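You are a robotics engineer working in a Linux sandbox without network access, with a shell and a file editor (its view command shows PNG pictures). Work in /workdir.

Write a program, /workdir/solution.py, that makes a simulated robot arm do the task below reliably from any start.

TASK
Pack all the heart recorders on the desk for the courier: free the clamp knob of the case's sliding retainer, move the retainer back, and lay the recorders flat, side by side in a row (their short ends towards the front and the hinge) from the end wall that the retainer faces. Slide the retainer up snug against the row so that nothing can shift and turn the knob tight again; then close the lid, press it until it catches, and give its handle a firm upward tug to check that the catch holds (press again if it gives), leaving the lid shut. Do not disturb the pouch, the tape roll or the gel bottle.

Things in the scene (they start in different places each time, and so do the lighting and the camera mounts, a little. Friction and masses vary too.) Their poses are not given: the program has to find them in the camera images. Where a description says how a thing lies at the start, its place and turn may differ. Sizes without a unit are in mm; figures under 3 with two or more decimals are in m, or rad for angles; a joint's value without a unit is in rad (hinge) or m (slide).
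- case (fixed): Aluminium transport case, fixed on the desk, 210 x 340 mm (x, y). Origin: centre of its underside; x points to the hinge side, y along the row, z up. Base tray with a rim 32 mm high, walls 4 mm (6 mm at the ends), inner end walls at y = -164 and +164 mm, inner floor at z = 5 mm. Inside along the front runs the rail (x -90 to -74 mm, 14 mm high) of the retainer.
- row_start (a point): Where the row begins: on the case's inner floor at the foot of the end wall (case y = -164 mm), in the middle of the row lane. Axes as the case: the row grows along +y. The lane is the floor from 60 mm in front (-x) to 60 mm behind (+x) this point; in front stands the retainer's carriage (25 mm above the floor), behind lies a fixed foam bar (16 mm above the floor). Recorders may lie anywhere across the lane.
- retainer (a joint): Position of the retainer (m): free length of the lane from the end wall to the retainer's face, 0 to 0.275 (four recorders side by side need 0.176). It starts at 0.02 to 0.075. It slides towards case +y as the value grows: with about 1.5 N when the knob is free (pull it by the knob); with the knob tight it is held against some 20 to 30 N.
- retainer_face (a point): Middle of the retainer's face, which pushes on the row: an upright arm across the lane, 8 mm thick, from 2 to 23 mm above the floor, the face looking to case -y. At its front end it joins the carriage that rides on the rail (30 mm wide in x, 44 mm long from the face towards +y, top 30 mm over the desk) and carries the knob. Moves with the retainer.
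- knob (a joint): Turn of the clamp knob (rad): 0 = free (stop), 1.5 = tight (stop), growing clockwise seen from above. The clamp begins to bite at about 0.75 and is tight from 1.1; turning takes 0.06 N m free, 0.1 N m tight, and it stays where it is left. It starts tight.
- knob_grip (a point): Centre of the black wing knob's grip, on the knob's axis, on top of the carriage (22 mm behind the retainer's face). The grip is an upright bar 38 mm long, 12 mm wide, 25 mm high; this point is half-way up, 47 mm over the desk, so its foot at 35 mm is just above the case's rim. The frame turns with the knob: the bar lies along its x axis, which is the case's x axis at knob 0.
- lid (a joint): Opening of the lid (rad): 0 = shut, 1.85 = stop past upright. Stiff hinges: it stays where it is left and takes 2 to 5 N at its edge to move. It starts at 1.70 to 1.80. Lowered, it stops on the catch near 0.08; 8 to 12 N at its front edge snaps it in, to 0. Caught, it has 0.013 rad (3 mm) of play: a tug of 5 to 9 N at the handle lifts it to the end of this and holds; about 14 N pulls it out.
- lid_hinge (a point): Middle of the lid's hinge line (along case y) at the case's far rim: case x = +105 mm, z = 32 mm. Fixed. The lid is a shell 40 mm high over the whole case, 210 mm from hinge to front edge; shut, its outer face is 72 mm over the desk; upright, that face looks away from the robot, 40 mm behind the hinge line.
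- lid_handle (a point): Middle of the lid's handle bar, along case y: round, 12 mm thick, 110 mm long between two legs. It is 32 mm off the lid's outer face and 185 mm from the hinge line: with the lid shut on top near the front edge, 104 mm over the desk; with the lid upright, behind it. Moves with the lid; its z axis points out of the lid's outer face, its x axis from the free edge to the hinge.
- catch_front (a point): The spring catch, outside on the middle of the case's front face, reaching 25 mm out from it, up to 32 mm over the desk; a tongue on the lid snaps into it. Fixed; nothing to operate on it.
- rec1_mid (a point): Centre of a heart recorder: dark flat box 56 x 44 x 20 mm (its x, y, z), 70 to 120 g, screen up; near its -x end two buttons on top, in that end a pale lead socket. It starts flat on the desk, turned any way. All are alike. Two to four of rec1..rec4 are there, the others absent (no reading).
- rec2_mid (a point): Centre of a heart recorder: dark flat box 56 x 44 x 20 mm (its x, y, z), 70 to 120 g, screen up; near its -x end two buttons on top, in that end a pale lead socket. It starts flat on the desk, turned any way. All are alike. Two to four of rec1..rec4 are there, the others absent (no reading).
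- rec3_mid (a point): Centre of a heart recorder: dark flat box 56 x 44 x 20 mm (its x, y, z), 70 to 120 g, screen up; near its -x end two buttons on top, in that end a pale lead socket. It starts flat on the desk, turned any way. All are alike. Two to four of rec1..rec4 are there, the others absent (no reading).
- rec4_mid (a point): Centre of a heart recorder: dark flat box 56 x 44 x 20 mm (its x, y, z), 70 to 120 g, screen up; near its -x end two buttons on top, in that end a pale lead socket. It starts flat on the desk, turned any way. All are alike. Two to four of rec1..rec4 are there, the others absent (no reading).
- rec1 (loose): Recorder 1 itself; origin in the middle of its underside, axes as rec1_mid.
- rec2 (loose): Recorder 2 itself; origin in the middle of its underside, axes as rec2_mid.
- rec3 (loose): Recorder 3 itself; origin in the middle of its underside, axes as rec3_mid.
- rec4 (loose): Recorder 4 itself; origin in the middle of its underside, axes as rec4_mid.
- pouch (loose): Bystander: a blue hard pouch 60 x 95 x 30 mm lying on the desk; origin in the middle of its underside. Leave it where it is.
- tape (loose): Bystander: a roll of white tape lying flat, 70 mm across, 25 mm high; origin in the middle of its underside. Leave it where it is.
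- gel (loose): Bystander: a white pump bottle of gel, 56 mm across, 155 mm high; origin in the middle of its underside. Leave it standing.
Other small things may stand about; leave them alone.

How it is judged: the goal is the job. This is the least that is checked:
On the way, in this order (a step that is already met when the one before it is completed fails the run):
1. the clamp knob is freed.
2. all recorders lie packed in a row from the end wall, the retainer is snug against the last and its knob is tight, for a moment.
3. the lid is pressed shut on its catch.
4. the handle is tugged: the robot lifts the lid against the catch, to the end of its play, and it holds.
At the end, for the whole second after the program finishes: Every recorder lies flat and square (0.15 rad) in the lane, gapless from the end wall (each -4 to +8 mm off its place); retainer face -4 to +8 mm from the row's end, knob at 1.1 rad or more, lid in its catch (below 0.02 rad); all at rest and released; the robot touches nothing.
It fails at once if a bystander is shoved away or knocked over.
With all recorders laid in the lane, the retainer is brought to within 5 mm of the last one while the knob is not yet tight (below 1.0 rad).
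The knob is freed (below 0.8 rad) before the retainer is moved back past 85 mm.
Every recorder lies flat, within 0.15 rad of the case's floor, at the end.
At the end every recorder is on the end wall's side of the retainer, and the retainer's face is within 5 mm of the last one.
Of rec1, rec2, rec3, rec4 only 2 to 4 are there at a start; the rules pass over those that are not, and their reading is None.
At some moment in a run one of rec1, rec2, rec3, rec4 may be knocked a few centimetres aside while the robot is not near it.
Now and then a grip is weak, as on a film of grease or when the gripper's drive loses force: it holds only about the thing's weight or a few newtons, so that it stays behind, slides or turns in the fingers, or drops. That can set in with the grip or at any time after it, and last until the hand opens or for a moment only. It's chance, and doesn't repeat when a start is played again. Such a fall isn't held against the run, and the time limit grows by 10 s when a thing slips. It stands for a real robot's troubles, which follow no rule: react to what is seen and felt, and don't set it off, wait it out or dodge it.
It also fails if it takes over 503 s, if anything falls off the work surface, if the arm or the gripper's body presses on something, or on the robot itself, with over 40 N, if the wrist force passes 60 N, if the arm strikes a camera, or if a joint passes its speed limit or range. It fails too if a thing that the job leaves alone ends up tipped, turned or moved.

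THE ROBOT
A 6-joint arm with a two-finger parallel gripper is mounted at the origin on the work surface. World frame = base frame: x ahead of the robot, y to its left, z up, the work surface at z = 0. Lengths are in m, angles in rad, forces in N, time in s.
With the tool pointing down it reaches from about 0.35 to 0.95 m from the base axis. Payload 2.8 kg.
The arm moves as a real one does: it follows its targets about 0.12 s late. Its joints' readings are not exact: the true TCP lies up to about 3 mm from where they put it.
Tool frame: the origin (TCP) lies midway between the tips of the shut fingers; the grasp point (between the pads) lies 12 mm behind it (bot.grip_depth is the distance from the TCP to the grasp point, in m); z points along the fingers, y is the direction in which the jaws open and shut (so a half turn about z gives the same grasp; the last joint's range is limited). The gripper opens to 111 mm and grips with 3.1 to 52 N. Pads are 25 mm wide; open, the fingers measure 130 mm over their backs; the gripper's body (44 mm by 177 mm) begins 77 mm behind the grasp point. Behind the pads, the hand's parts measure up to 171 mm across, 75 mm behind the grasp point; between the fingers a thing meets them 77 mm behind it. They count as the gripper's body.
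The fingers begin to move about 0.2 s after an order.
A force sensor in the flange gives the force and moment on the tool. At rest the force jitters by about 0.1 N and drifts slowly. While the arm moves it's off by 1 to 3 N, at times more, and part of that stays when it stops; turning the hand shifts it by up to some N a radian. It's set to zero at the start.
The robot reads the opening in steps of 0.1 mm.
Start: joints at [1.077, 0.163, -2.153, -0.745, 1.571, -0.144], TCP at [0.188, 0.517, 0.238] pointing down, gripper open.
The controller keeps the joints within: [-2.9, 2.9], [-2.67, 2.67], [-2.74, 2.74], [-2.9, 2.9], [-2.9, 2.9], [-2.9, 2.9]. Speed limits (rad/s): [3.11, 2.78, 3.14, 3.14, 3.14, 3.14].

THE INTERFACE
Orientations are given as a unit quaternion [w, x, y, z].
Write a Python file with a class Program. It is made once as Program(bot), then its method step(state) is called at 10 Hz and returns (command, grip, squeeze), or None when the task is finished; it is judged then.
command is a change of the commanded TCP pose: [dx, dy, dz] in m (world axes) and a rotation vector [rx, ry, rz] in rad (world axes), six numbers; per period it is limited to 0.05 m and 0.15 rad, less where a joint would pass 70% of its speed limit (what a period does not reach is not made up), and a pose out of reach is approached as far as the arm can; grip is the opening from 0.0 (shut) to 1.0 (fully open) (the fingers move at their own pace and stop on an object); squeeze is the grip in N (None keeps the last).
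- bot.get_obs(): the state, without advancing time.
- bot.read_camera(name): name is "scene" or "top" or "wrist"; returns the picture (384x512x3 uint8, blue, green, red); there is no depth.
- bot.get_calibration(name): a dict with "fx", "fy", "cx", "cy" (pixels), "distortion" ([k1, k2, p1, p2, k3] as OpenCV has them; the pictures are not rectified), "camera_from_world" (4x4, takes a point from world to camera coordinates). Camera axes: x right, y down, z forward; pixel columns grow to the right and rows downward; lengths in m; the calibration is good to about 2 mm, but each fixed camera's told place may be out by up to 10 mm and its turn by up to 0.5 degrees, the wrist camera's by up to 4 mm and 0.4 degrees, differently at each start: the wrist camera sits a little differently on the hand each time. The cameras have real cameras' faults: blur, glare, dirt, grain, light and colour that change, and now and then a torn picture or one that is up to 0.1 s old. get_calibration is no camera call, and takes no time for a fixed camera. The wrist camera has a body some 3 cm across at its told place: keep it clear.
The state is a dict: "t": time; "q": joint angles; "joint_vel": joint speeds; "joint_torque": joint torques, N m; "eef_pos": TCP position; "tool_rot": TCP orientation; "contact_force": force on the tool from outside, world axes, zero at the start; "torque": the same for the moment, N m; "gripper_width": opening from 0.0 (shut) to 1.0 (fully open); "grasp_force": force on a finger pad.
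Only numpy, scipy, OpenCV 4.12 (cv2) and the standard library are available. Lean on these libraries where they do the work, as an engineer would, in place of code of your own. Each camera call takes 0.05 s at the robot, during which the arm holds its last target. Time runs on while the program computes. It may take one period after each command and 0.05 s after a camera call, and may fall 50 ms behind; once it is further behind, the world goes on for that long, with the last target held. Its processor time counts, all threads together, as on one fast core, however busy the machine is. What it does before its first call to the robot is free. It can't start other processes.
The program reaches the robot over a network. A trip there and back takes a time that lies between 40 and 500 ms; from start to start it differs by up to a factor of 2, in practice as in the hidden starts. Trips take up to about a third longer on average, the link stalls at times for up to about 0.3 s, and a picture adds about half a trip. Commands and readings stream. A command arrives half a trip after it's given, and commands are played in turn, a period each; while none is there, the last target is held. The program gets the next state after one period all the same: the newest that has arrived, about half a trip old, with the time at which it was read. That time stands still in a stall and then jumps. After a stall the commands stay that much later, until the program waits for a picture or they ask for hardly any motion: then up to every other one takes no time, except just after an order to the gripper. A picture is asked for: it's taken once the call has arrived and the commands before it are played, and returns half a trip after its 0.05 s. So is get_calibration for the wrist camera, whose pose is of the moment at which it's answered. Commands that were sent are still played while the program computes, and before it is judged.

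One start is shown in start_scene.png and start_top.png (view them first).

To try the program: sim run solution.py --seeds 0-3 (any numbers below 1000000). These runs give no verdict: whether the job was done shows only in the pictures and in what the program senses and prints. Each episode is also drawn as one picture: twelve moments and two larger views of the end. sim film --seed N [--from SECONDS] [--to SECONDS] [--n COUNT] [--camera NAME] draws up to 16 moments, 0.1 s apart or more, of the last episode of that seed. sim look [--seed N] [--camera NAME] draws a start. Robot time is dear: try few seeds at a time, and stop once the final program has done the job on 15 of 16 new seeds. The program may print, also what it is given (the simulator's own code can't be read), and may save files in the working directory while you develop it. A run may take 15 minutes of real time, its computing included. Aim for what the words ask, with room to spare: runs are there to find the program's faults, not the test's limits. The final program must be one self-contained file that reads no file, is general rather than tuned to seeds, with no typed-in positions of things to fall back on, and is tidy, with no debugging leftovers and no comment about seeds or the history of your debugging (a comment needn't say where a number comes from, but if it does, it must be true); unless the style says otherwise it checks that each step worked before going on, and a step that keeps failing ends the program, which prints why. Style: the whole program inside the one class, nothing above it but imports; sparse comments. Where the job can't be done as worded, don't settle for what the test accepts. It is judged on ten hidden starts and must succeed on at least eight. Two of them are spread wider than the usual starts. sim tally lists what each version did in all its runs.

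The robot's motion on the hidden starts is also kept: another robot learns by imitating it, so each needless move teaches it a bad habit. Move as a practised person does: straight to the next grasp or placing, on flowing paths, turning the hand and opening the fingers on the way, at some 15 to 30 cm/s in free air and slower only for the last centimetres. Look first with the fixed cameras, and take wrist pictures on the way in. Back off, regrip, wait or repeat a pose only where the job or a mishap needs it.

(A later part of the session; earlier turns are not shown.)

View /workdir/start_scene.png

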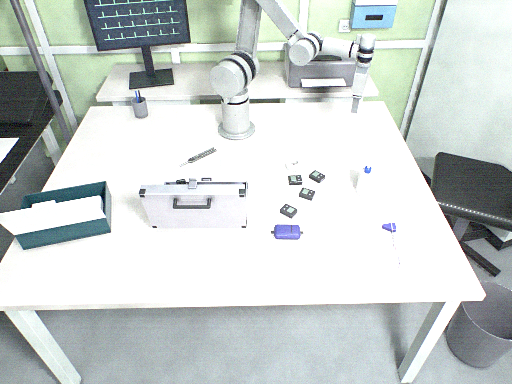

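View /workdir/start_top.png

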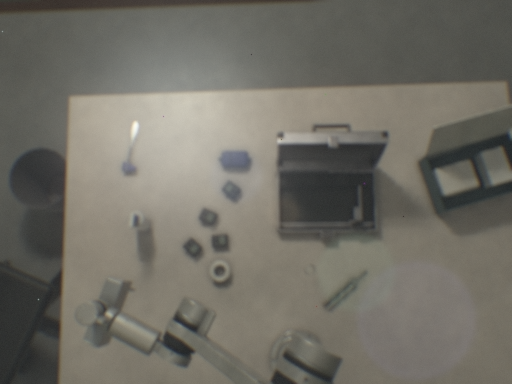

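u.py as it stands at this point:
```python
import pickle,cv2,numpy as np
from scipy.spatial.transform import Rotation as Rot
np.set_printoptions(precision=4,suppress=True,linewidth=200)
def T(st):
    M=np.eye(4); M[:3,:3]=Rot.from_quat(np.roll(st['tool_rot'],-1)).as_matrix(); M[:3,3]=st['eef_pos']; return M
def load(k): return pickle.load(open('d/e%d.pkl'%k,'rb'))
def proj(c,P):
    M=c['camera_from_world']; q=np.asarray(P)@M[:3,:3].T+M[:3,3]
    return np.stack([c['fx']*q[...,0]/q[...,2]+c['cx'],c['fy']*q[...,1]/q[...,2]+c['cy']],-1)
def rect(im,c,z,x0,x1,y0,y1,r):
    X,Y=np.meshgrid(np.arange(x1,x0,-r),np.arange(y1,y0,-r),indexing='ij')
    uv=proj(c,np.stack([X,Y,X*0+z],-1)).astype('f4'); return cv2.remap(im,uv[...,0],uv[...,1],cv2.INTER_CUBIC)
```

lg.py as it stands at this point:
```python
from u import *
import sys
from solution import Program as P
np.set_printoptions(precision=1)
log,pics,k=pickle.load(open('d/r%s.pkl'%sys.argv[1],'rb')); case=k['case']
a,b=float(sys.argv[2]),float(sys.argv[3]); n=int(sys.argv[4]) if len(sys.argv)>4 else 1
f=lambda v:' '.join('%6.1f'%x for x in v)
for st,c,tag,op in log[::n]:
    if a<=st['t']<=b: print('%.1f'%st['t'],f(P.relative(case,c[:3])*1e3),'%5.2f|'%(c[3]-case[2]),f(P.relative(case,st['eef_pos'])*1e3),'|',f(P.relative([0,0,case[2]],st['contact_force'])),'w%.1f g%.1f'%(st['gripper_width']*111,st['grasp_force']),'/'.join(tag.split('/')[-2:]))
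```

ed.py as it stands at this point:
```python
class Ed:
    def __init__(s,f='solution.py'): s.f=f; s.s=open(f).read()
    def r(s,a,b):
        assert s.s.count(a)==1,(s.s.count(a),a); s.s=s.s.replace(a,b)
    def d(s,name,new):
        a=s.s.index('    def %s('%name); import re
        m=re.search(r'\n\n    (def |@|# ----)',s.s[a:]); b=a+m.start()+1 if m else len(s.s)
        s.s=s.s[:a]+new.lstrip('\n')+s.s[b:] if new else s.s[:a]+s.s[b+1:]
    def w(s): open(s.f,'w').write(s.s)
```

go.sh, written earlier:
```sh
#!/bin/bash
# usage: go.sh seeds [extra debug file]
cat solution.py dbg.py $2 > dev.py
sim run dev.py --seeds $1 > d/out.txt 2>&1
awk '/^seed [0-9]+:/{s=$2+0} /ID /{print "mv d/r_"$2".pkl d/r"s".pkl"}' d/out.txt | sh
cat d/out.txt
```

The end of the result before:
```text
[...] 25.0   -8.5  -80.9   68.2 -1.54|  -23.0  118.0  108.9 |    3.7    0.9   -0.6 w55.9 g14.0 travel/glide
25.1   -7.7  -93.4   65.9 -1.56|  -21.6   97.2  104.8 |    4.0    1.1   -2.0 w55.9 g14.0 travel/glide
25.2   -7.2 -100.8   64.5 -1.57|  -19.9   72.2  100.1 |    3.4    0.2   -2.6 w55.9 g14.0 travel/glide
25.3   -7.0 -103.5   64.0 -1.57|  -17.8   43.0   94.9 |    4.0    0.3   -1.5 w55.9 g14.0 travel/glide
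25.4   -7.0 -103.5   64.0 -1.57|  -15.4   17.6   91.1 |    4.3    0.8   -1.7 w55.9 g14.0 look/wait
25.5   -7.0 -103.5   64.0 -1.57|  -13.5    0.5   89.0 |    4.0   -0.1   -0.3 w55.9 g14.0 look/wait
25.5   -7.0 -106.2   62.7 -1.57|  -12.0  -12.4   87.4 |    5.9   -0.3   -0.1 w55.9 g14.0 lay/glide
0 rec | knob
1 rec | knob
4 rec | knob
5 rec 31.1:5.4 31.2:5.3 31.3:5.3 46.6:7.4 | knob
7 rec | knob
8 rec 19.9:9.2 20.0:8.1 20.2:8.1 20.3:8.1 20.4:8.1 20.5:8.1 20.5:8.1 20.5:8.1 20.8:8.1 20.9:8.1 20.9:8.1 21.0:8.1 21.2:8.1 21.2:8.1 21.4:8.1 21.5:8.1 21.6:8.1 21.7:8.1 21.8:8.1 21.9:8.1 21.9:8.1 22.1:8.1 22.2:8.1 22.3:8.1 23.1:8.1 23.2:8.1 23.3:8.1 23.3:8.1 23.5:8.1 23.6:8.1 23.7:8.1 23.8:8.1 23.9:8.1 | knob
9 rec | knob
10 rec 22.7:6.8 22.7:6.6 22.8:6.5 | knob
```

```bash
cd /workdir && cat > inj.py <<'E'

_Dbg = Program
class Program(_Dbg):
    lays=0; plan=None; drop=0; weak=False; knobs=0; tugs=0
    def lay(s,g):
        s.lays+=1
        if s.lays in (1,3,5):
            k=(int(abs(s.case[0])*1e4)+s.lays//2*3)%5
            s.plan=['lift','desk','wall','behind','lane'][k]; s.n=0; s.say('PLAN',s.plan)
        yield from super().lay(g)
        s.plan=None
    def turn_knob(s,*a):
        s.knobs+=1; s.weak=s.knobs<=9
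        r=yield from super().turn_knob(*a); s.say('turned',a,r,'w %.4f'%s.width()); return r
    def release(s,o):
        s.weak=False
        yield from super().release(o)
    def tug_handle(s):
        s.tugs+=1
        if s.tugs==1: s.hopen=True
        r=yield from super().tug_handle(); s.hopen=False; s.say('tug',r); return r
    def step(s,st):
        r=super().step(st)
        if r is None: return r
        c,g,q=r
        if s.plan:
            s.n+=1; x,y=s.relative(s.case,s.pose[:2])
            go={'lift':s.n>=1,'desk':s.n>=8,'wall':abs(x)<.125 and abs(y)<.205,'behind':abs(x)<.09 and abs(y)<.16,'lane':abs(x)<.05 and y<s.WALL+s.retainer-.02 and y>-.17}[s.plan]
            if go: s.say('DROP',s.plan,np.r_[x,y,s.pose[2]]); s.plan=None; s.drop=4
        if s.drop: s.drop-=1; g=.060/.111
        if s.weak: q=3.1
        if getattr(s,'hopen',False) and g==0: g=.0135/.111
        return c,g,q
E
./go.sh 11-14 inj.py | grep -v -e ' case T'
```

```text
seed 11: stopped at 171.02 s: the force at the wrist passed 60 N (171.02 s, 7.21 s of it while the program computed)
  peaks (forces smoothed over 0.04 s; joint_speed as a share of its limit): {'wrist_N': 60.08, 'joint_speed': 0.45}
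  printed:
    2.2 lag 7 case [ 0.466 -0.213 -0.115] ret 0.030 gel [0.432 0.572] n 4
    7.7 ret True 0.0300 -> 0.0280
    12.9 turned (0.2,) True w 0.0121
    15.4 slid to 0.2404 aim 0.2400 w 0.0121 [ 1.3323 -2.9031  2.4265]
    18.5 recs D[-0.063   0.4025  1.2227] 0.97 0.97
    20.6 PLAN wall
    21.9 DROP wall [-0.0389  0.1854  0.1088]
    A recorder slipped out of the fingers.
    25.1 recs 0.59
    28.2 recs D[0.0781 0.477  3.3452] 0.97 0.97
    34.1 held [ 0.0006 -0.0003 -0.0032] [0.0222 0.0281 0.0101]  clr 0.015 0.96
    34.2 recs 0.51
    39.8 recs D[-0.0494  0.5565  6.2512] 0.97 0.97
    41.6 PLAN lift
    41.6 DROP lift [-0.0494  0.5565  0.0089]
    A recorder slipped out of the fingers.
    44.9 recs D[-0.0495  0.5571  6.2442] 0.98 0.99
    46.6 recs D[-0.0493  0.5563  6.2524] 0.97 0.97
    52.3 held [ 0.0012 -0.0001 -0.0031] [0.0222 0.0281 0.01  ]  clr 0.072 0.97
    52.4 recs C[-0.0071 -0.1393  3.1413] 0.99 0.99
    58.2 recs D[-0.1995  0.574   4.5203] 0.97 0.97
    60.2 PLAN behind
    62.6 DROP behind [-0.0207  0.1448  0.1032]
    A recorder slipped out of the fingers.
    66.3 recs C[-0.0083 -0.0911  6.2872] C[-0.0175  0.1086  3.365 ]P0.012 0.99 0.99 0.88 0.78 0.54
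    68.0 recs 0.74 0.72 0.52
    69.6 recs C[0.0203 0.1291 5.9036]P0.013 0.83 0.88 0.63 0.67 0.68 0.64 0.64
    71.5 recs 0.82 0.84 0.68 0.72 0.62
    73.2 recs 0.76 0.85 0.64 0.60 0.64 0.61
    75.9 ret True 0.2404 -> 0.2398
    76.1 recs C[-0.0156 -0.0939  0.0097] C[-0.0159 -0.1415  3.1255] C[0.0133 0.1274 5.874 ]P0.011 0.99 0.99 0.99 0.99 0.82 0.89 0.71 0.73 0.65 0.56 0.67 0.64
    80.1 recs 0.84 0.86 0.69 0.73
    81.8 recs 0.77 0.85 0.65 0.61 0.62
    84.4 ret True 0.2398 -> 0.2398
    84.7 recs C[-0.0157 -0.0939  0.0109] C[-0.0159 -0.1415  3.1281] C[0.0127 0.1258 5.8722]P0.019 0.99 0.99 0.99 0.99 0.85 0.90 0.69 0.77 0.66 0.63 0.53
    88.7 recs 0.82 0.84 0.69 0.74
    90.3 recs 0.77 0.86 0.64 0.62 0.66
    93.1 ret True 0.2398 -> 0.2398
    93.3 recs C[-0.0156 -0.0941  0.0081] C[-0.0159 -0.1415  3.1299] C[0.0128 0.1261 5.8721]P0.017 0.99 0.99 0.99 0.99 0.82 0.89 0.70 0.72 0.64 0.63 0.64
    97.3 recs 0.83 0.85 0.69 0.72
    99.0 recs C[0.0198 0.1283 5.9013]P0.015 0.77 0.87 0.63 0.62 0.63 0.52
    100.6 recs 0.82 0.85 0.68 0.71
    102.2 recs 0.77 0.84 0.64 0.59 0.61
    104.9 ret True 0.2398 -> 0.2398
    105.2 recs C[-0.0156 -0.0941  0.0065] C[-0.0159 -0.1415  3.1273] C[0.0129 0.1262 5.861 ]P0.017 0.99 0.99 0.99 0.99 0.85 0.90 0.71 0.72 0.64 0.51 0.66 0.64
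    109.0 recs 0.83 0.85 0.69 0.75
    110.8 recs C[0.0195 0.1278 5.8983]P0.018 0.77 0.87 0.64 0.65 0.60
    112.4 recs 0.83 0.86 0.68 0.71
    114.0 recs C[0.0202 0.1286 5.9113]P0.015 0.79 0.86 0.64 0.66 0.57 0.59
    115.7 recs 0.82 0.85 0.68 0.72
    117.4 recs 0.74 0.86 0.64 0.66 0.49 0.59
    120.1 ret True 0.2398 -> 0.2398
    120.3 recs C[-0.0156 -0.0939  0.0101] C[-0.0159 -0.1416  3.1281] C[0.013  0.1263 5.8714]P0.016 0.99 0.99 0.99 0.99 0.84 0.90 0.69 0.76 0.63 0.63 0.65
    124.3 recs 0.83 0.85 0.69 0.72
    125.9 recs 0.74 0.86 0.64 0.63 0.59
    128.6 ret True 0.2398 -> 0.2397
    128.9 recs C[-0.0156 -0.094   0.0098] C[-0.0159 -0.1415  3.1291] C[0.0129 0.1264 5.8686]P0.016 0.99 0.99 0.99 0.99 0.84 0.90 0.69 0.77 0.59 0.63 0.61
    132.9 recs 0.84 0.86 0.69 0.73
    134.6 recs 0.80 0.85 0.65 0.60 0.62
    137.2 ret True 0.2397 -> 0.2398
    137.4 recs C[-0.0156 -0.094   0.0112] C[-0.0158 -0.1415  3.1311] C[0.0134 0.1269 5.8727]P0.013 0.99 0.99 0.99 0.99 0.84 0.90 0.72 0.72 0.56 0.64 0.66 0.63
    141.4 recs C[0.0243 0.1378 5.9062] 0.84 0.86 0.69 0.72
    The fingers missed the recorder.
    153.6 recs C[0.0187 0.1296 5.9453]P0.015 0.84 0.87 0.66
    170.0 held [-0.0007 -0.0002 -0.0032] [0.022 0.028 0.01 ]  clr -0.005 0.96
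    170.1 recs C[-0.009 -0.092  0.004] C[-0.0091 -0.1386  3.1385] 0.99 0.99 0.99 0.99
seed 12: ran (64.92 s, 1.97 s of it while the program computed)
  peaks (forces smoothed over 0.04 s; joint_speed as a share of its limit): {'wrist_N': 14.59, 'joint_speed': 0.4}
  printed:
    2.5 lag 7 case [ 0.517 -0.066 -0.065] ret 0.040 gel [0.48 0.56] n 3
    7.5 ret True 0.0400 -> 0.0387
    11.4 turned (0.2,) True w 0.0121
    13.8 slid to 0.2265 aim 0.2255 w 0.0120 [-5.2007 -0.5508  3.1552]
    16.9 recs D[-0.1126  0.3144  2.1387] 0.98 0.99
    18.9 PLAN behind
    20.2 DROP behind [-0.0733  0.1588  0.1049]
    A recorder slipped out of the fingers.
    23.3 recs 0.68 0.68 0.57 0.57
    26.9 recs D[-5.0000e-04  3.9810e-01  2.2797e+00] 0.98 0.99
    33.0 held [-0.0007 -0.     -0.0032] [0.0221 0.028  0.01  ]  clr 0.051 0.98
    33.1 recs 
    38.8 recs D[-0.0649  0.521   2.0087] 0.99 0.99
    40.9 PLAN desk
    41.5 DROP desk [-0.0574  0.4606  0.0702]
    A recorder slipped out of the fingers.
    44.9 recs 0.65 0.61
    47.1 ret True 0.2265 -> 0.2272
    47.3 recs C[-0.0068 -0.1397  0.0092] 0.95 0.96 0.63 0.60 0.61 0.58
    51.5 recs D[-0.0669  0.4358  2.1191] 0.98 0.98
    57.6 held [-0.0001 -0.     -0.0033] [0.0222 0.0281 0.01  ]  clr 0.056 0.99
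    57.7 recs C[-0.0063 -0.1393 -0.0013] 0.99 0.99
    61.9 ret True 0.2272 -> 0.2272
    62.2 recs C[-0.0066 -0.1398  0.0012] C[-0.0068 -0.0933 -0.0256] 0.95 0.96 0.90 0.91 0.76 0.76 0.68 0.68 0.61 0.62 0.61
    Stopped: a recorder is missing or does not lie screen up
    ID 29810
seed 13: ran (82.94 s, 3.01 s of it while the program computed)
  peaks (forces smoothed over 0.04 s; joint_speed as a share of its limit): {'wrist_N': 20.12, 'joint_speed': 0.45}
  printed:
    2.4 lag 8 case [ 0.533 -0.111 -0.065] ret 0.020 gel [0.436 0.608] n 3
    7.5 ret True 0.0200 -> 0.0236
    11.3 turned (0.2,) True w 0.0121
    13.4 slid to 0.1921 aim 0.1925 w 0.0120 [-8.4724  0.964   0.4502]
    16.9 recs D[0.0923 0.3059 0.6325] 0.98 0.98
    18.9 PLAN lane
    21.1 DROP lane [-0.0127 -0.0161  0.0803]
    A recorder slipped out of the fingers.
    24.6 recs C[-0.0278 -0.0222  6.2046] 0.98 0.98 0.70 0.75 0.66 0.54
    28.6 recs D[-0.0405  0.4596  2.4956] 0.99 0.99
    35.0 held [-0.0003 -0.0003 -0.0048] [0.0226 0.0281 0.0113]  clr 0.057 0.77 0.77 0.78 0.44
    35.0 recs 
    41.1 recs D[0.0439 0.5159 2.4178] 0.99 0.99
    43.0 PLAN wall
    45.1 DROP wall [-0.0242  0.1939  0.116 ]
    A recorder slipped out of the fingers.
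    48.3 recs C[-0.0277 -0.023   6.2057] 0.98 0.99 0.67 0.67
    50.5 ret True 0.1921 -> 0.1955
    50.8 recs C[-0.0022 -0.093   0.0027] C[-0.0265 -0.0234 -0.075 ] 0.99 0.99 0.99 0.99 0.65 0.65 0.60
    52.9 ret True 0.1955 -> 0.1956
    57.9 slid to 0.0860 aim 0.0800 w 0.0120 [-1.5483 14.8335 13.1548]
    60.6 slid to 0.2692 aim 0.2680 w 0.0120 [12.906  -2.4401 -2.5766]
    62.7 ret True 0.2692 -> 0.2706
    63.0 recs C[-0.0021 -0.1437  0.0071] C[-0.0248 -0.0994  0.0004] 0.97 0.98 0.96 0.98 0.69 0.70 0.66 0.65 0.66 0.64
    66.9 recs 
    68.6 recs 0.59 0.68 0.69 0.64
    71.3 ret True 0.2706 -> 0.2706
    71.6 recs C[-0.0022 -0.1438  0.0132] C[-0.0248 -0.0992  0.01  ] 0.98 0.99 0.96 0.97 0.71 0.71 0.67 0.68 0.57 0.61 0.47
    75.6 recs 
    77.3 recs 0.58 0.63 0.61
    A dark thing on the desk shows no recorder's face; leaving it.
    80.0 ret True 0.2706 -> 0.2706
    80.3 recs C[-0.0021 -0.1438  0.0135] C[-0.0248 -0.0992  0.0106] 0.98 0.99 0.96 0.97 0.69 0.69 0.67 0.67 0.57 0.60 0.48
    Stopped: a recorder is missing or does not lie screen up
    ID 29808
seed 14: stopped at 55.49 s: the force at the wrist passed 60 N (55.49 s, 1.58 s of it while the program computed)
  peaks (forces smoothed over 0.04 s; joint_speed as a share of its limit): {'wrist_N': 62.16, 'joint_speed': 0.43}
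  printed:
    2.3 lag 7 case [ 0.507 -0.222  0.11 ] ret 0.056 gel [0.424 0.58 ] n 2
    7.5 ret True 0.0560 -> 0.0549
    11.4 turned (0.2,) True w 0.0121
    12.9 slid to 0.1449 aim 0.1450 w 0.0121 [-3.1646 -1.2589 -3.8541]
    16.8 recs D[0.1592 0.3887 5.2331] 0.99 0.99
    18.8 PLAN lift
    18.8 DROP lift [0.1592 0.3887 0.0088]
    A recorder slipped out of the fingers.
    21.9 recs D[0.1589 0.3906 5.234 ] 0.99 0.99
    23.8 recs D[0.159  0.3887 5.2382] 0.98 0.98
    30.1 held [-0.0009 -0.0003 -0.0033] [0.0222 0.0281 0.0101]  clr 0.040 0.97
    30.2 recs 
    36.3 recs D[0.1419 0.6066 3.2995] 0.98 0.99
    38.2 PLAN behind
    40.5 DROP behind [-0.0215  0.1374  0.1057]
    A recorder slipped out of the fingers.
    44.3 recs C[-0.0067 -0.138   3.1337] 0.99 0.99 0.73 0.75 0.66
    46.7 ret True 0.1449 -> 0.1502
    46.9 recs C[-0.0084 -0.1333  3.1302] C[-0.0387  0.1254  2.8737] 0.99 0.99 0.99 0.99 0.67 0.67 0.57 0.63
    49.9 recs C[-0.0382  0.1235  2.8659] 0.98 0.99
    54.2 held [-0.0002 -0.0002 -0.0033] [0.0281 0.0221 0.0101] ACROSS clr 0.003 0.98
    54.3 recs 
seed 11 drawn, picture: /workdir/pics/film_46_11.png
seed 12 drawn, picture: /workdir/pics/film_46_12.png
seed 13 drawn, picture: /workdir/pics/film_46_13.png
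seed 14 drawn, picture: /workdir/pics/film_46_14.png
4 run
```

View /workdir/pics/film_46_11.png

View /workdir/pics/film_46_12.png

View /workdir/pics/film_46_13.png

View /workdir/pics/film_46_14.png

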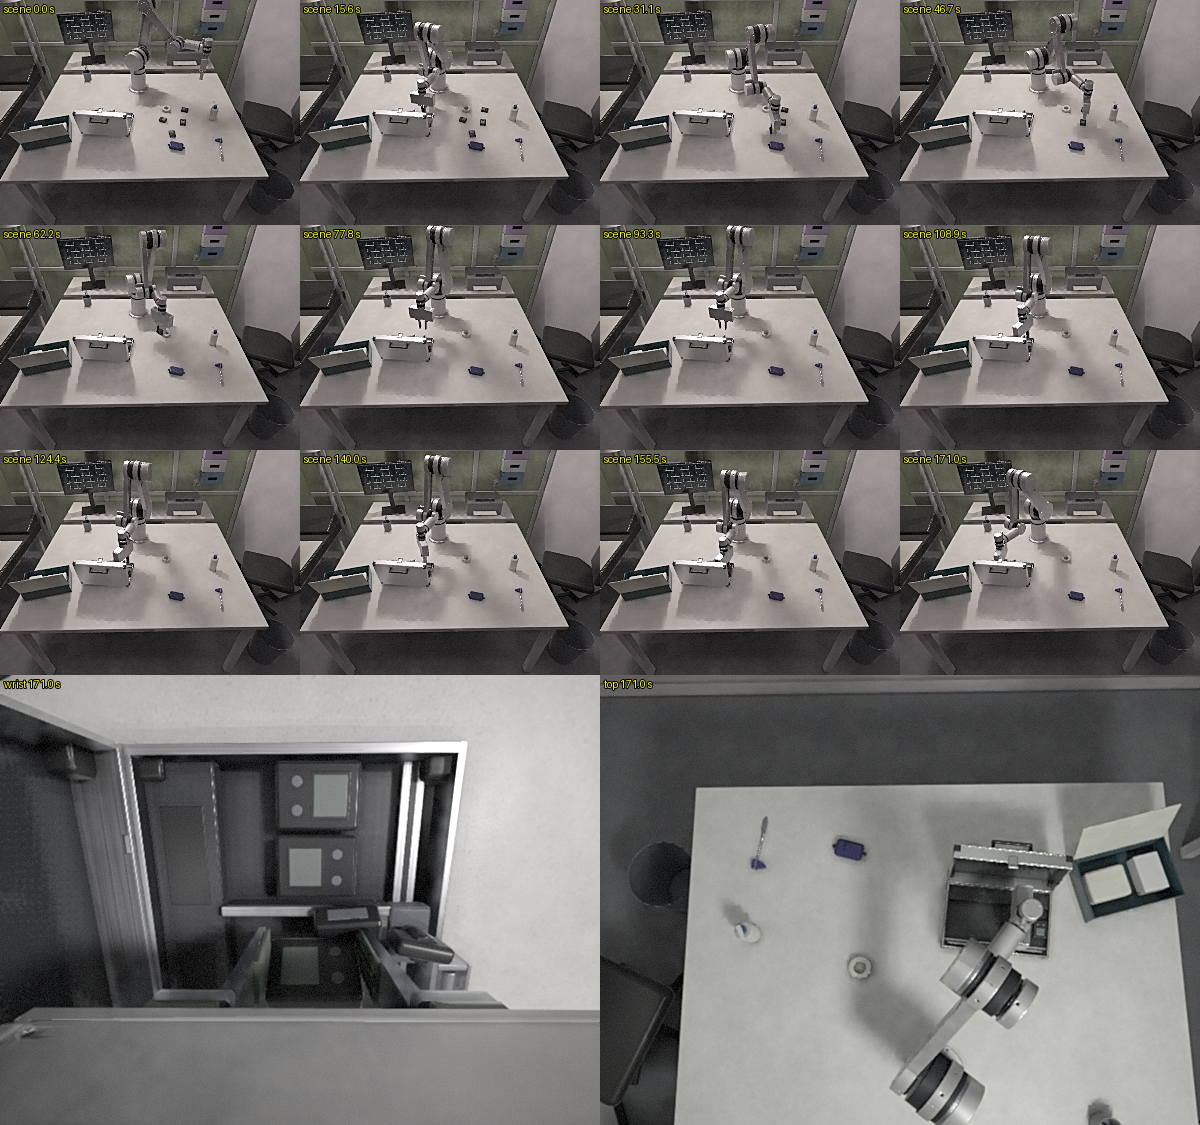

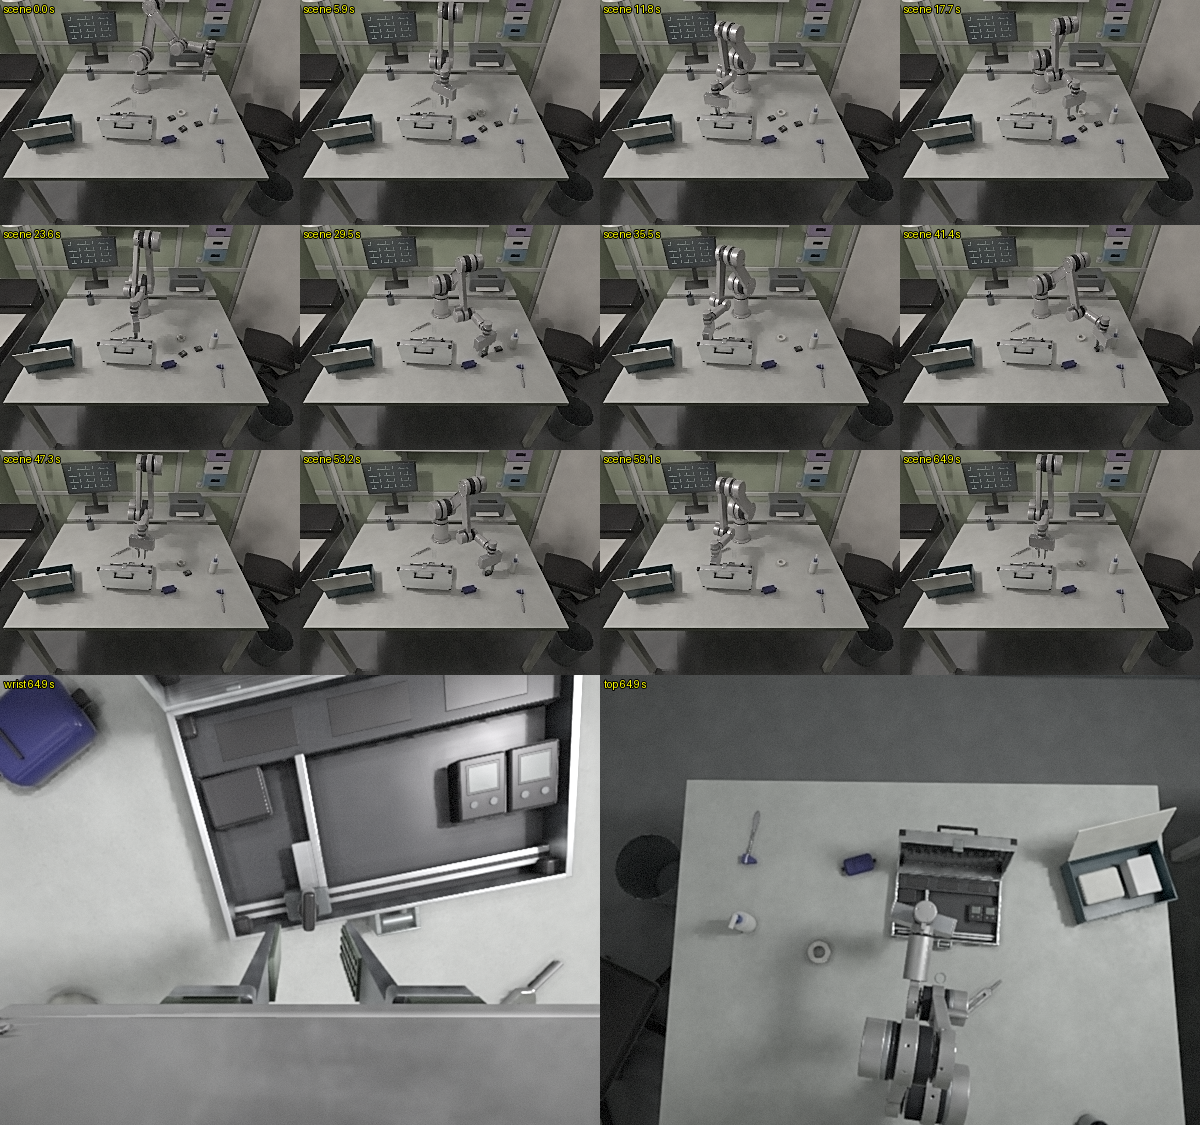

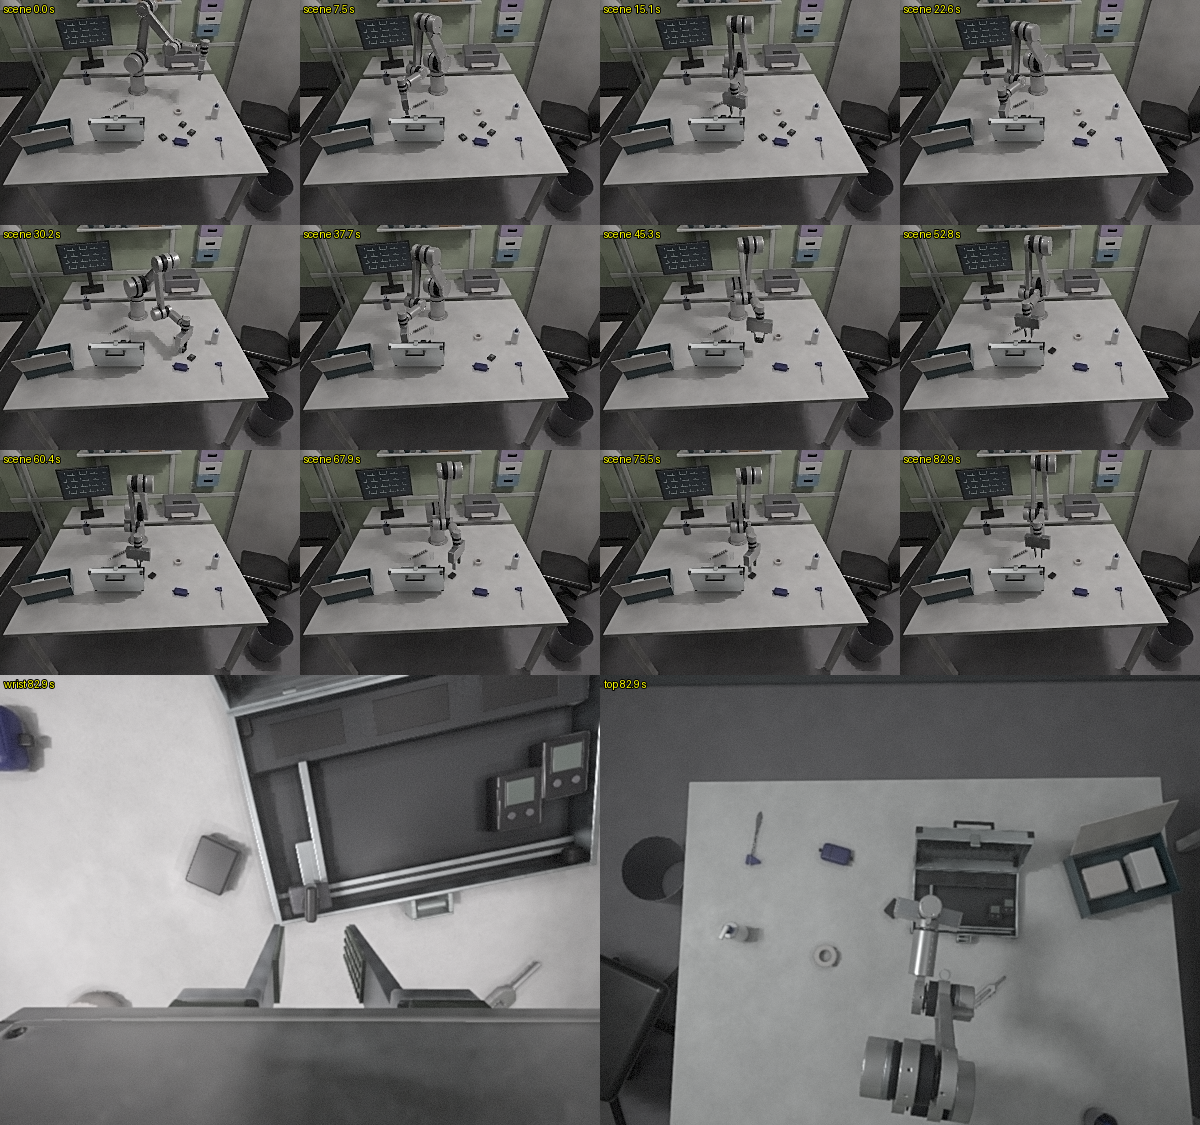

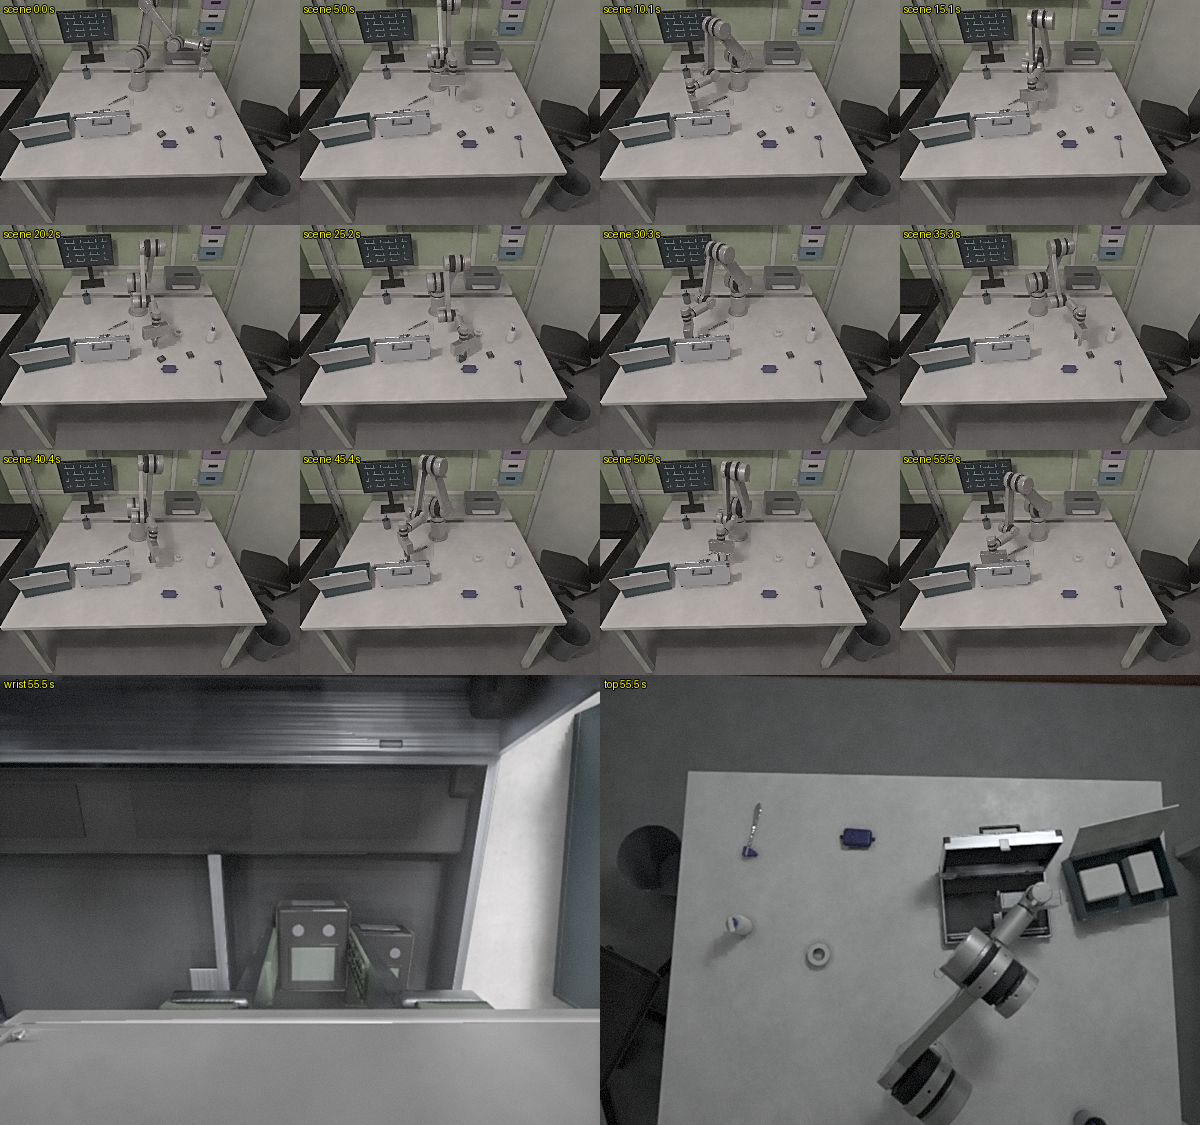

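```bash
cd /workdir && sim film --seed 11 --from 66 --to 78 --n 6 --camera wrist; python3 - <<'E'
from u import *
for s in (5,8,10):
    log,pics,k=pickle.load(open('d/r%s.pkl'%s,'rb'))
    print(s,[ (round(l[0]['t'],1)) for a,l in zip(log,log[1:]) if a[0]['grasp_force']<1 and l[0]['grasp_force']>3 and l[0]['gripper_width']>.35])
E
python3 lg.py 8 18.8 24.5 2 | cut -c1-120
```

```text
picture: /workdir/pics/part_0_11.png
5 [18.6, 30.6, 44.8]
8 [19.2, 30.6, 44.2]
10 [22.0, 35.0, 48.5]
18.9   61.6  307.0    6.0 -2.30|   61.8  307.8    7.1 |    9.0    9.3   -0.3 w69.0 g0.0 pick/grip
19.1   61.6  307.0    6.0 -2.30|   61.9  307.5    6.8 |    9.0    9.4    0.1 w64.0 g0.0 pick/grip
19.2   61.6  307.0    8.8 -2.30|   61.9  307.4    6.8 |    8.8   10.0    0.5 w55.9 g14.0 travel/glide
19.5   61.6  307.0   29.8 -2.30|   61.9  307.4    6.8 |    9.0    9.9    0.3 w55.9 g14.0 travel/glide
19.6   55.7  303.3   60.7 -2.29|   61.9  307.4    6.8 |    8.9    9.9    0.3 w55.9 g14.0 travel/glide
19.9   29.7  287.1   90.0 -2.24|   62.0  307.4    7.1 |    8.4    9.6   -1.2 w55.9 g14.0 travel/glide
20.0    1.5  266.5  108.9 -2.18|   62.6  307.4   14.8 |    9.8    9.0   -2.6 w56.0 g8.1 travel/glide
20.3  -14.5  239.5  117.1 -2.11|   62.2  305.1   57.2 |    9.5    8.8   -0.1 w55.9 g8.1 travel/glide
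20.5  -23.0  202.1  118.2 -2.05|   38.8  290.6   87.6 |    8.1   10.5   -0.5 w55.9 g8.1 travel/glide
20.5  -23.9  157.4  112.6 -1.97|   32.5  286.5   93.5 |    8.7    9.9   -2.1 w55.9 g8.1 travel/glide
20.9  -20.7  107.6  103.4 -1.90|   -4.2  249.2  119.0 |    8.3    9.9   -0.6 w55.9 g8.1 travel/glide
21.0  -17.5   57.9   94.1 -1.82|  -12.7  232.9  120.0 |    7.7   11.7   -1.3 w55.9 g8.1 travel/glide
21.2  -14.3    8.2   84.9 -1.74|  -20.9  201.7  118.1 |    9.0    9.9   -1.0 w55.9 g8.1 travel/glide
21.5  -11.0  -41.5   75.6 -1.67|  -22.1  140.5  113.0 |    7.2   10.3   -1.2 w55.9 g8.1 travel/glide
21.7   -8.5  -81.2   68.2 -1.61|  -21.3   95.6  102.4 |    6.8   11.9   -0.3 w55.9 g8.1 travel/glide
21.9   -7.2 -100.8   64.5 -1.57|  -18.2   50.1   94.0 |    6.8   11.5   -0.2 w55.9 g8.1 travel/glide
22.1   -7.0 -103.5   64.0 -1.57|  -12.2  -14.9   83.9 |    5.0   11.1   -1.4 w55.9 g8.1 look/wait
22.3   -7.0 -106.1   62.7 -1.57|   -9.0  -61.9   75.6 |    6.5   11.4   -1.3 w55.9 g8.1 lay/glide
23.2   -7.1 -124.6   52.7 -1.57|   -6.7 -103.0   64.8 |    5.5   12.3   -0.2 w55.9 g8.1 lay/glide
23.3   -7.2 -135.3   32.7 -1.57|   -6.7 -103.0   64.7 |    5.3   12.1   -0.2 w55.9 g8.1 lay/glide
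23.6   -7.2 -135.4   19.7 -1.57|   -6.7 -108.2   62.5 |    5.8   11.9   -0.1 w55.9 g8.1 lay/glide
23.8   -7.2 -135.4   13.6 -1.57|   -7.4 -121.5   53.9 |    6.7   12.0   -0.3 w55.9 g8.1 lay/glide
24.0   -7.2 -135.4   11.9 -1.57|   -8.0 -134.1   35.2 |    5.0   10.3   -0.6 w55.9 g8.1 release/wait
24.2   -7.2 -135.4   11.9 -1.57|   -8.2 -134.7   19.3 |    4.8   12.2   -1.1 w55.9 g8.1 release/wait
24.4   -7.2 -135.4   14.8 -1.57|   -7.3 -135.6   14.7 |    4.7   12.0    0.5 w55.9 g8.1 travel/glide
```

View /workdir/pics/part_0_11.png

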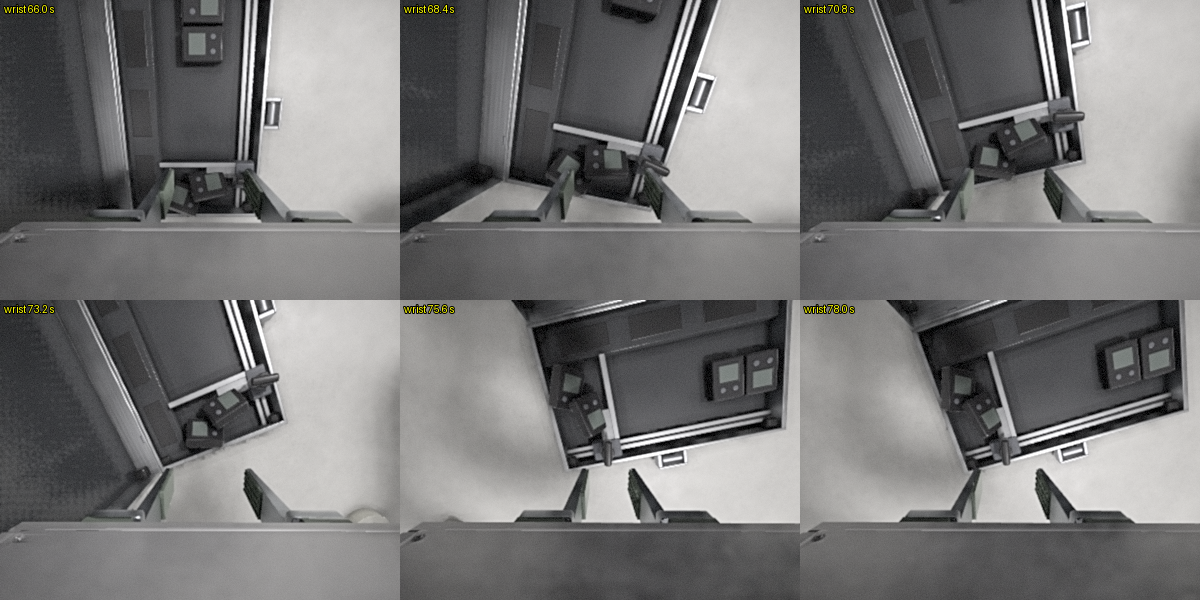

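```bash
cd /workdir && python3 - <<'E'
from ed import Ed
e=Ed()
e.r('''        yield from self.travel(self.at(self.LANE, slot + 0.035, self.CARRY - 0.006, yaw), stop=dropped)
''','''        short = 0.035 if grasp.lengthwise else 0.07
        yield from self.travel(self.at(self.LANE, slot + short, self.CARRY - 0.006, yaw), stop=dropped)
''')
e.d('find_dropped','''
    def find_dropped(self, where):
        print("A recorder slipped out of the fingers.")
        self.holding = False
        stand = self.place([*where[:2], self.pose[3]], [-0.05, 0, 0.13])
        yield from self.travel(np.r_[stand, self.pose[3:]], 0.09)
        view = yield from self.look()
        self.note(self.find_recorders(view, np.r_[where[:2], 0], [0.16, 0.16]))
''')
e.r("self.find_dropped(lost_at, grasp.opening)","self.find_dropped(lost_at)")
e.r('''        routes = [[], [outward], [outward + [0, 0, 0.06]], [gate], [np.r_[middle[:2], level + 0.05]], [np.r_[gate[:2], level + 0.06]],
                  [np.r_[middle[:2], level + 0.11]], [self.place(self.case, [0.0, 0.0, level + 0.015])],
                  [np.r_[first[:2], 0.2], np.r_[gate[:2], 0.2]], [np.r_[gate[:2], 0.2], np.r_[goal[:2], 0.2]],
                  [np.r_[first[:2], 0.3], np.r_[goal[:2], 0.3]]]
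''','''        over = lambda point, z: np.r_[point[:2], z]
        routes = [[], [outward], [outward + [0, 0, 0.06]], [over(middle, level + 0.05)], [over(middle, level + 0.11)],
                  [over(gate, level + 0.06)], [over(self.case, level + 0.015)], [over(first, 0.2), over(gate, 0.2)],
                  [over(gate, 0.2), over(goal, 0.2)], [over(first, 0.3), over(goal, 0.3)]]
        routes += [[self.place(self.case, [self.LANE, y, level])] for y in (0.1, 0.15, 0.2, 0.25)]
''')
e.r("gate = self.place(self.case, [-0.03, 0.25, (rise + goal[2]) / 2])","gate = self.place(self.case, [-0.03, 0.25])")
e.r('''        best, best_clearance = [goal], -np.inf
        for via, run in sorted(zip(routes, lengths), key=lambda route: route[1][-1]):
''','''        effort = lambda via, run: run[-1] + self.holding * max([level] + [p[2] for p in via])
        best, best_clearance = [goal], -np.inf
        for via, run in sorted(zip(routes, lengths), key=lambda route: effort(*route)):
''')
e.r('''"""Lift clear, then take the shortest of a few routes that keeps the hand off everything."""''','''"""Lift clear, then take the shortest of a few routes that keeps the hand off everything; a load stays low."""''')
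e.r('''            free, likeness = self.fit_face(view, level, [0.015, 0.015, 0.015, 0.2, 0.4, 0.4])
''','''            lean = lambda tilt: self.fit_face(view, np.r_[level[:4], tilt], [0.015, 0.015, 0.015, 0.2, 0.4, 0.4])
            free, likeness = lean((0, 0))
            if 0.76 < max(likeness, level_likeness) < 0.92:
                leaning = map(lean, ((0.4, 0), (-0.4, 0), (0, 0.4), (0, -0.4)))
                free, likeness = max((free, likeness), *leaning, key=lambda fit: fit[1])
''')
e.d('overlaps','''
    def overlaps(self, pose):
        """A recorder whose footprint reaches into the case's parts or a bystander must rest on them."""
        footprint = self.place(pose, self.grid(np.linspace(-0.023, 0.023, 12), np.linspace(-0.017, 0.017, 9)))
        return self.distance(footprint, self.case_parts() + self.flat_bystanders()) < 0
''')
a=e.s.index('    def obstacles('); b=e.s.index('    def top_error(')
e.s=e.s[:a]+'''    def case_parts(self):
        face = self.WALL + self.retainer
        parts = [(-0.105, -0.074, -0.17, 0.17, 0.032), (0.053, 0.105, -0.17, 0.17, 0.021),
                 (-0.105, 0.105, -0.17, -0.164, 0.032), (-0.105, 0.105, 0.164, 0.17, 0.032),
                 (-0.13, -0.105, -0.025, 0.025, 0.032), (0.105, 0.2, -0.17, 0.17, 0.255),
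                 (-0.067, 0.053, face, face + 0.008, 0.028), (-0.067, -0.021, face, face + 0.026, 0.028),
                 (-0.101, -0.063, face, face + 0.044, 0.06)]
        return [(self.flat_pose((x0 + x1) / 2, (y0 + y1) / 2), [(x1 - x0) / 2, (y1 - y0) / 2], 0, height)
                for x0, x1, y0, y1, height in parts]

    def flat_bystanders(self):
        return [(self.pouch + self.top_error(), [0.022, 0.04], 0.011, 0.03),
                (self.tape + self.top_error(), [0, 0], 0.038, 0.025)]

    def obstacles(self, but=None):
        """Upright rounded boxes: (flat pose, half sizes, rounding, height)."""
        recorders = [(self.where(r), self.HALF[:2], 0, self.support(r.pose) + r.lift + 0.02)
                     for r in self.loose + self.row if r is not but]
        return self.case_parts() + recorders + self.flat_bystanders() + [(self.gel, [0, 0], 0.048, 0.155)]

'''+e.s[b:]
e.r('''    def width(self):''','''    def flat_pose(self, x, y):
        return np.r_[self.place(self.case, [x, y]), self.case[2]]

    def width(self):''')
e.r("self.at(self.LANE, slot, 0, 0)[[0, 1, 3]]","self.flat_pose(self.LANE, slot)")
e.r("self.at(0, y, 0, 0)[[0, 1, 3]]","self.flat_pose(0, y)")
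e.r("self.at(self.LANE, slot - 0.04, 0, 0)[[0, 1, 3]]","self.flat_pose(self.LANE, slot - 0.04)")
e.w()
d=Ed('dbg.py')
d.r("        if r is None:\n            keep","        if r is None or len(s._log)%25==0:\n            keep")
d.r("; print('ID',_os.getpid())","")
d.r("super().survey(); ","print('ID',_os.getpid()); super().survey(); ")
d.w()
E
cat rp.py u.py; cat > rt.py <<'E'
from rp import *
import sys,time
for s in sys.argv[1:]:
    log,pics,k=pickle.load(open('d/r%s.pkl'%s,'rb'))
    b=Bot(); b.st=log[0][0]; p=solution.Program(b); p.__dict__.update(k); p.state=b.st
    n=k['count']; p.retainer=n*.0475+.05; j=0
    for i in range(1,len(log)):
        if 'lay' in log[i][2] and 'lay' not in log[i-1][2]:
            p.pose=log[i-1][1]; b.st=log[i][0]; p.holding=True; P=[]; t=time.time()
            for q in p.travel(p.at(p.LANE,-.1035+j*.0475,.064,-np.pi/2)): p.pose=q; P.append(q)
            P=np.array(P); j+=1
            print(s,'zmax %.3f n %d clr %.3f rmin %.2f  %.2fs'%(P[:,2].max(),len(P),p.clearance(P[5:],.056,p.obstacles()),np.linalg.norm(P[:,:2],axis=1).min(),time.time()-t))
E
python3 rt.py 0 1 7 8 9 10 12 13
```

```text
from u import *
import solution, time, sys
class Bot:
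    def get_obs(s): return s.st
    def read_camera(s,n): return s.im
def views(seed):
    log,pics,k=pickle.load(open('d/r%s.pkl'%seed,'rb'))
    for n,im,o,tag in pics:
        if n!='wrist' or o['t']<3.5 or 'lid' in tag: continue
        b=Bot(); b.st=o; b.im=im; p=solution.Program(b); p.__dict__.update(k); p.state=o; p.adopt_measured_pose(); p.retainer=.27
        g=p.look()
        try:
            while 1: next(g)
        except StopIteration as e: yield p,e.value,o,tag,im
import pickle,cv2,numpy as np
from scipy.spatial.transform import Rotation as Rot
np.set_printoptions(precision=4,suppress=True,linewidth=200)
def T(st):
    M=np.eye(4); M[:3,:3]=Rot.from_quat(np.roll(st['tool_rot'],-1)).as_matrix(); M[:3,3]=st['eef_pos']; return M
def load(k): return pickle.load(open('d/e%d.pkl'%k,'rb'))
def proj(c,P):
    M=c['camera_from_world']; q=np.asarray(P)@M[:3,:3].T+M[:3,3]
    return np.stack([c['fx']*q[...,0]/q[...,2]+c['cx'],c['fy']*q[...,1]/q[...,2]+c['cy']],-1)
def rect(im,c,z,x0,x1,y0,y1,r):
    X,Y=np.meshgrid(np.arange(x1,x0,-r),np.arange(y1,y0,-r),indexing='ij')
    uv=proj(c,np.stack([X,Y,X*0+z],-1)).astype('f4'); return cv2.remap(im,uv[...,0],uv[...,1],cv2.INTER_CUBIC)
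0 zmax 0.070 n 28 clr 0.017 rmin 0.52  0.02s
0 zmax 0.070 n 38 clr 0.016 rmin 0.50  0.04s
0 zmax 0.070 n 34 clr 0.016 rmin 0.47  0.02s
1 zmax 0.070 n 25 clr 0.017 rmin 0.46  0.02s
1 zmax 0.070 n 31 clr 0.017 rmin 0.47  0.04s
1 zmax 0.069 n 37 clr 0.016 rmin 0.47  0.02s
7 zmax 0.070 n 30 clr 0.017 rmin 0.51  0.04s
7 zmax 0.070 n 32 clr 0.017 rmin 0.46  0.04s
7 zmax 0.070 n 34 clr 0.015 rmin 0.49  0.04s
7 zmax 0.069 n 28 clr 0.018 rmin 0.50  0.01s
8 zmax 0.070 n 26 clr 0.017 rmin 0.49  0.04s
8 zmax 0.070 n 32 clr 0.016 rmin 0.49  0.04s
8 zmax 0.070 n 31 clr 0.018 rmin 0.46  0.02s
9 zmax 0.070 n 26 clr 0.017 rmin 0.47  0.03s
9 zmax 0.070 n 28 clr 0.017 rmin 0.50  0.04s
9 zmax 0.070 n 29 clr 0.017 rmin 0.49  0.02s
10 zmax 0.070 n 31 clr 0.017 rmin 0.49  0.05s
10 zmax 0.070 n 31 clr 0.016 rmin 0.50  0.03s
10 zmax 0.069 n 40 clr 0.013 rmin 0.48  0.02s
12 zmax 0.070 n 31 clr 0.016 rmin 0.50  0.03s
12 zmax 0.069 n 32 clr 0.018 rmin 0.51  0.01s
12 zmax 0.069 n 28 clr 0.009 rmin 0.51  0.01s
12 zmax 0.070 n 30 clr 0.017 rmin 0.51  0.02s
13 zmax 0.070 n 26 clr 0.015 rmin 0.52  0.04s
13 zmax 0.070 n 35 clr 0.017 rmin 0.52  0.03s
13 zmax 0.070 n 35 clr 0.017 rmin 0.52  0.03s
```

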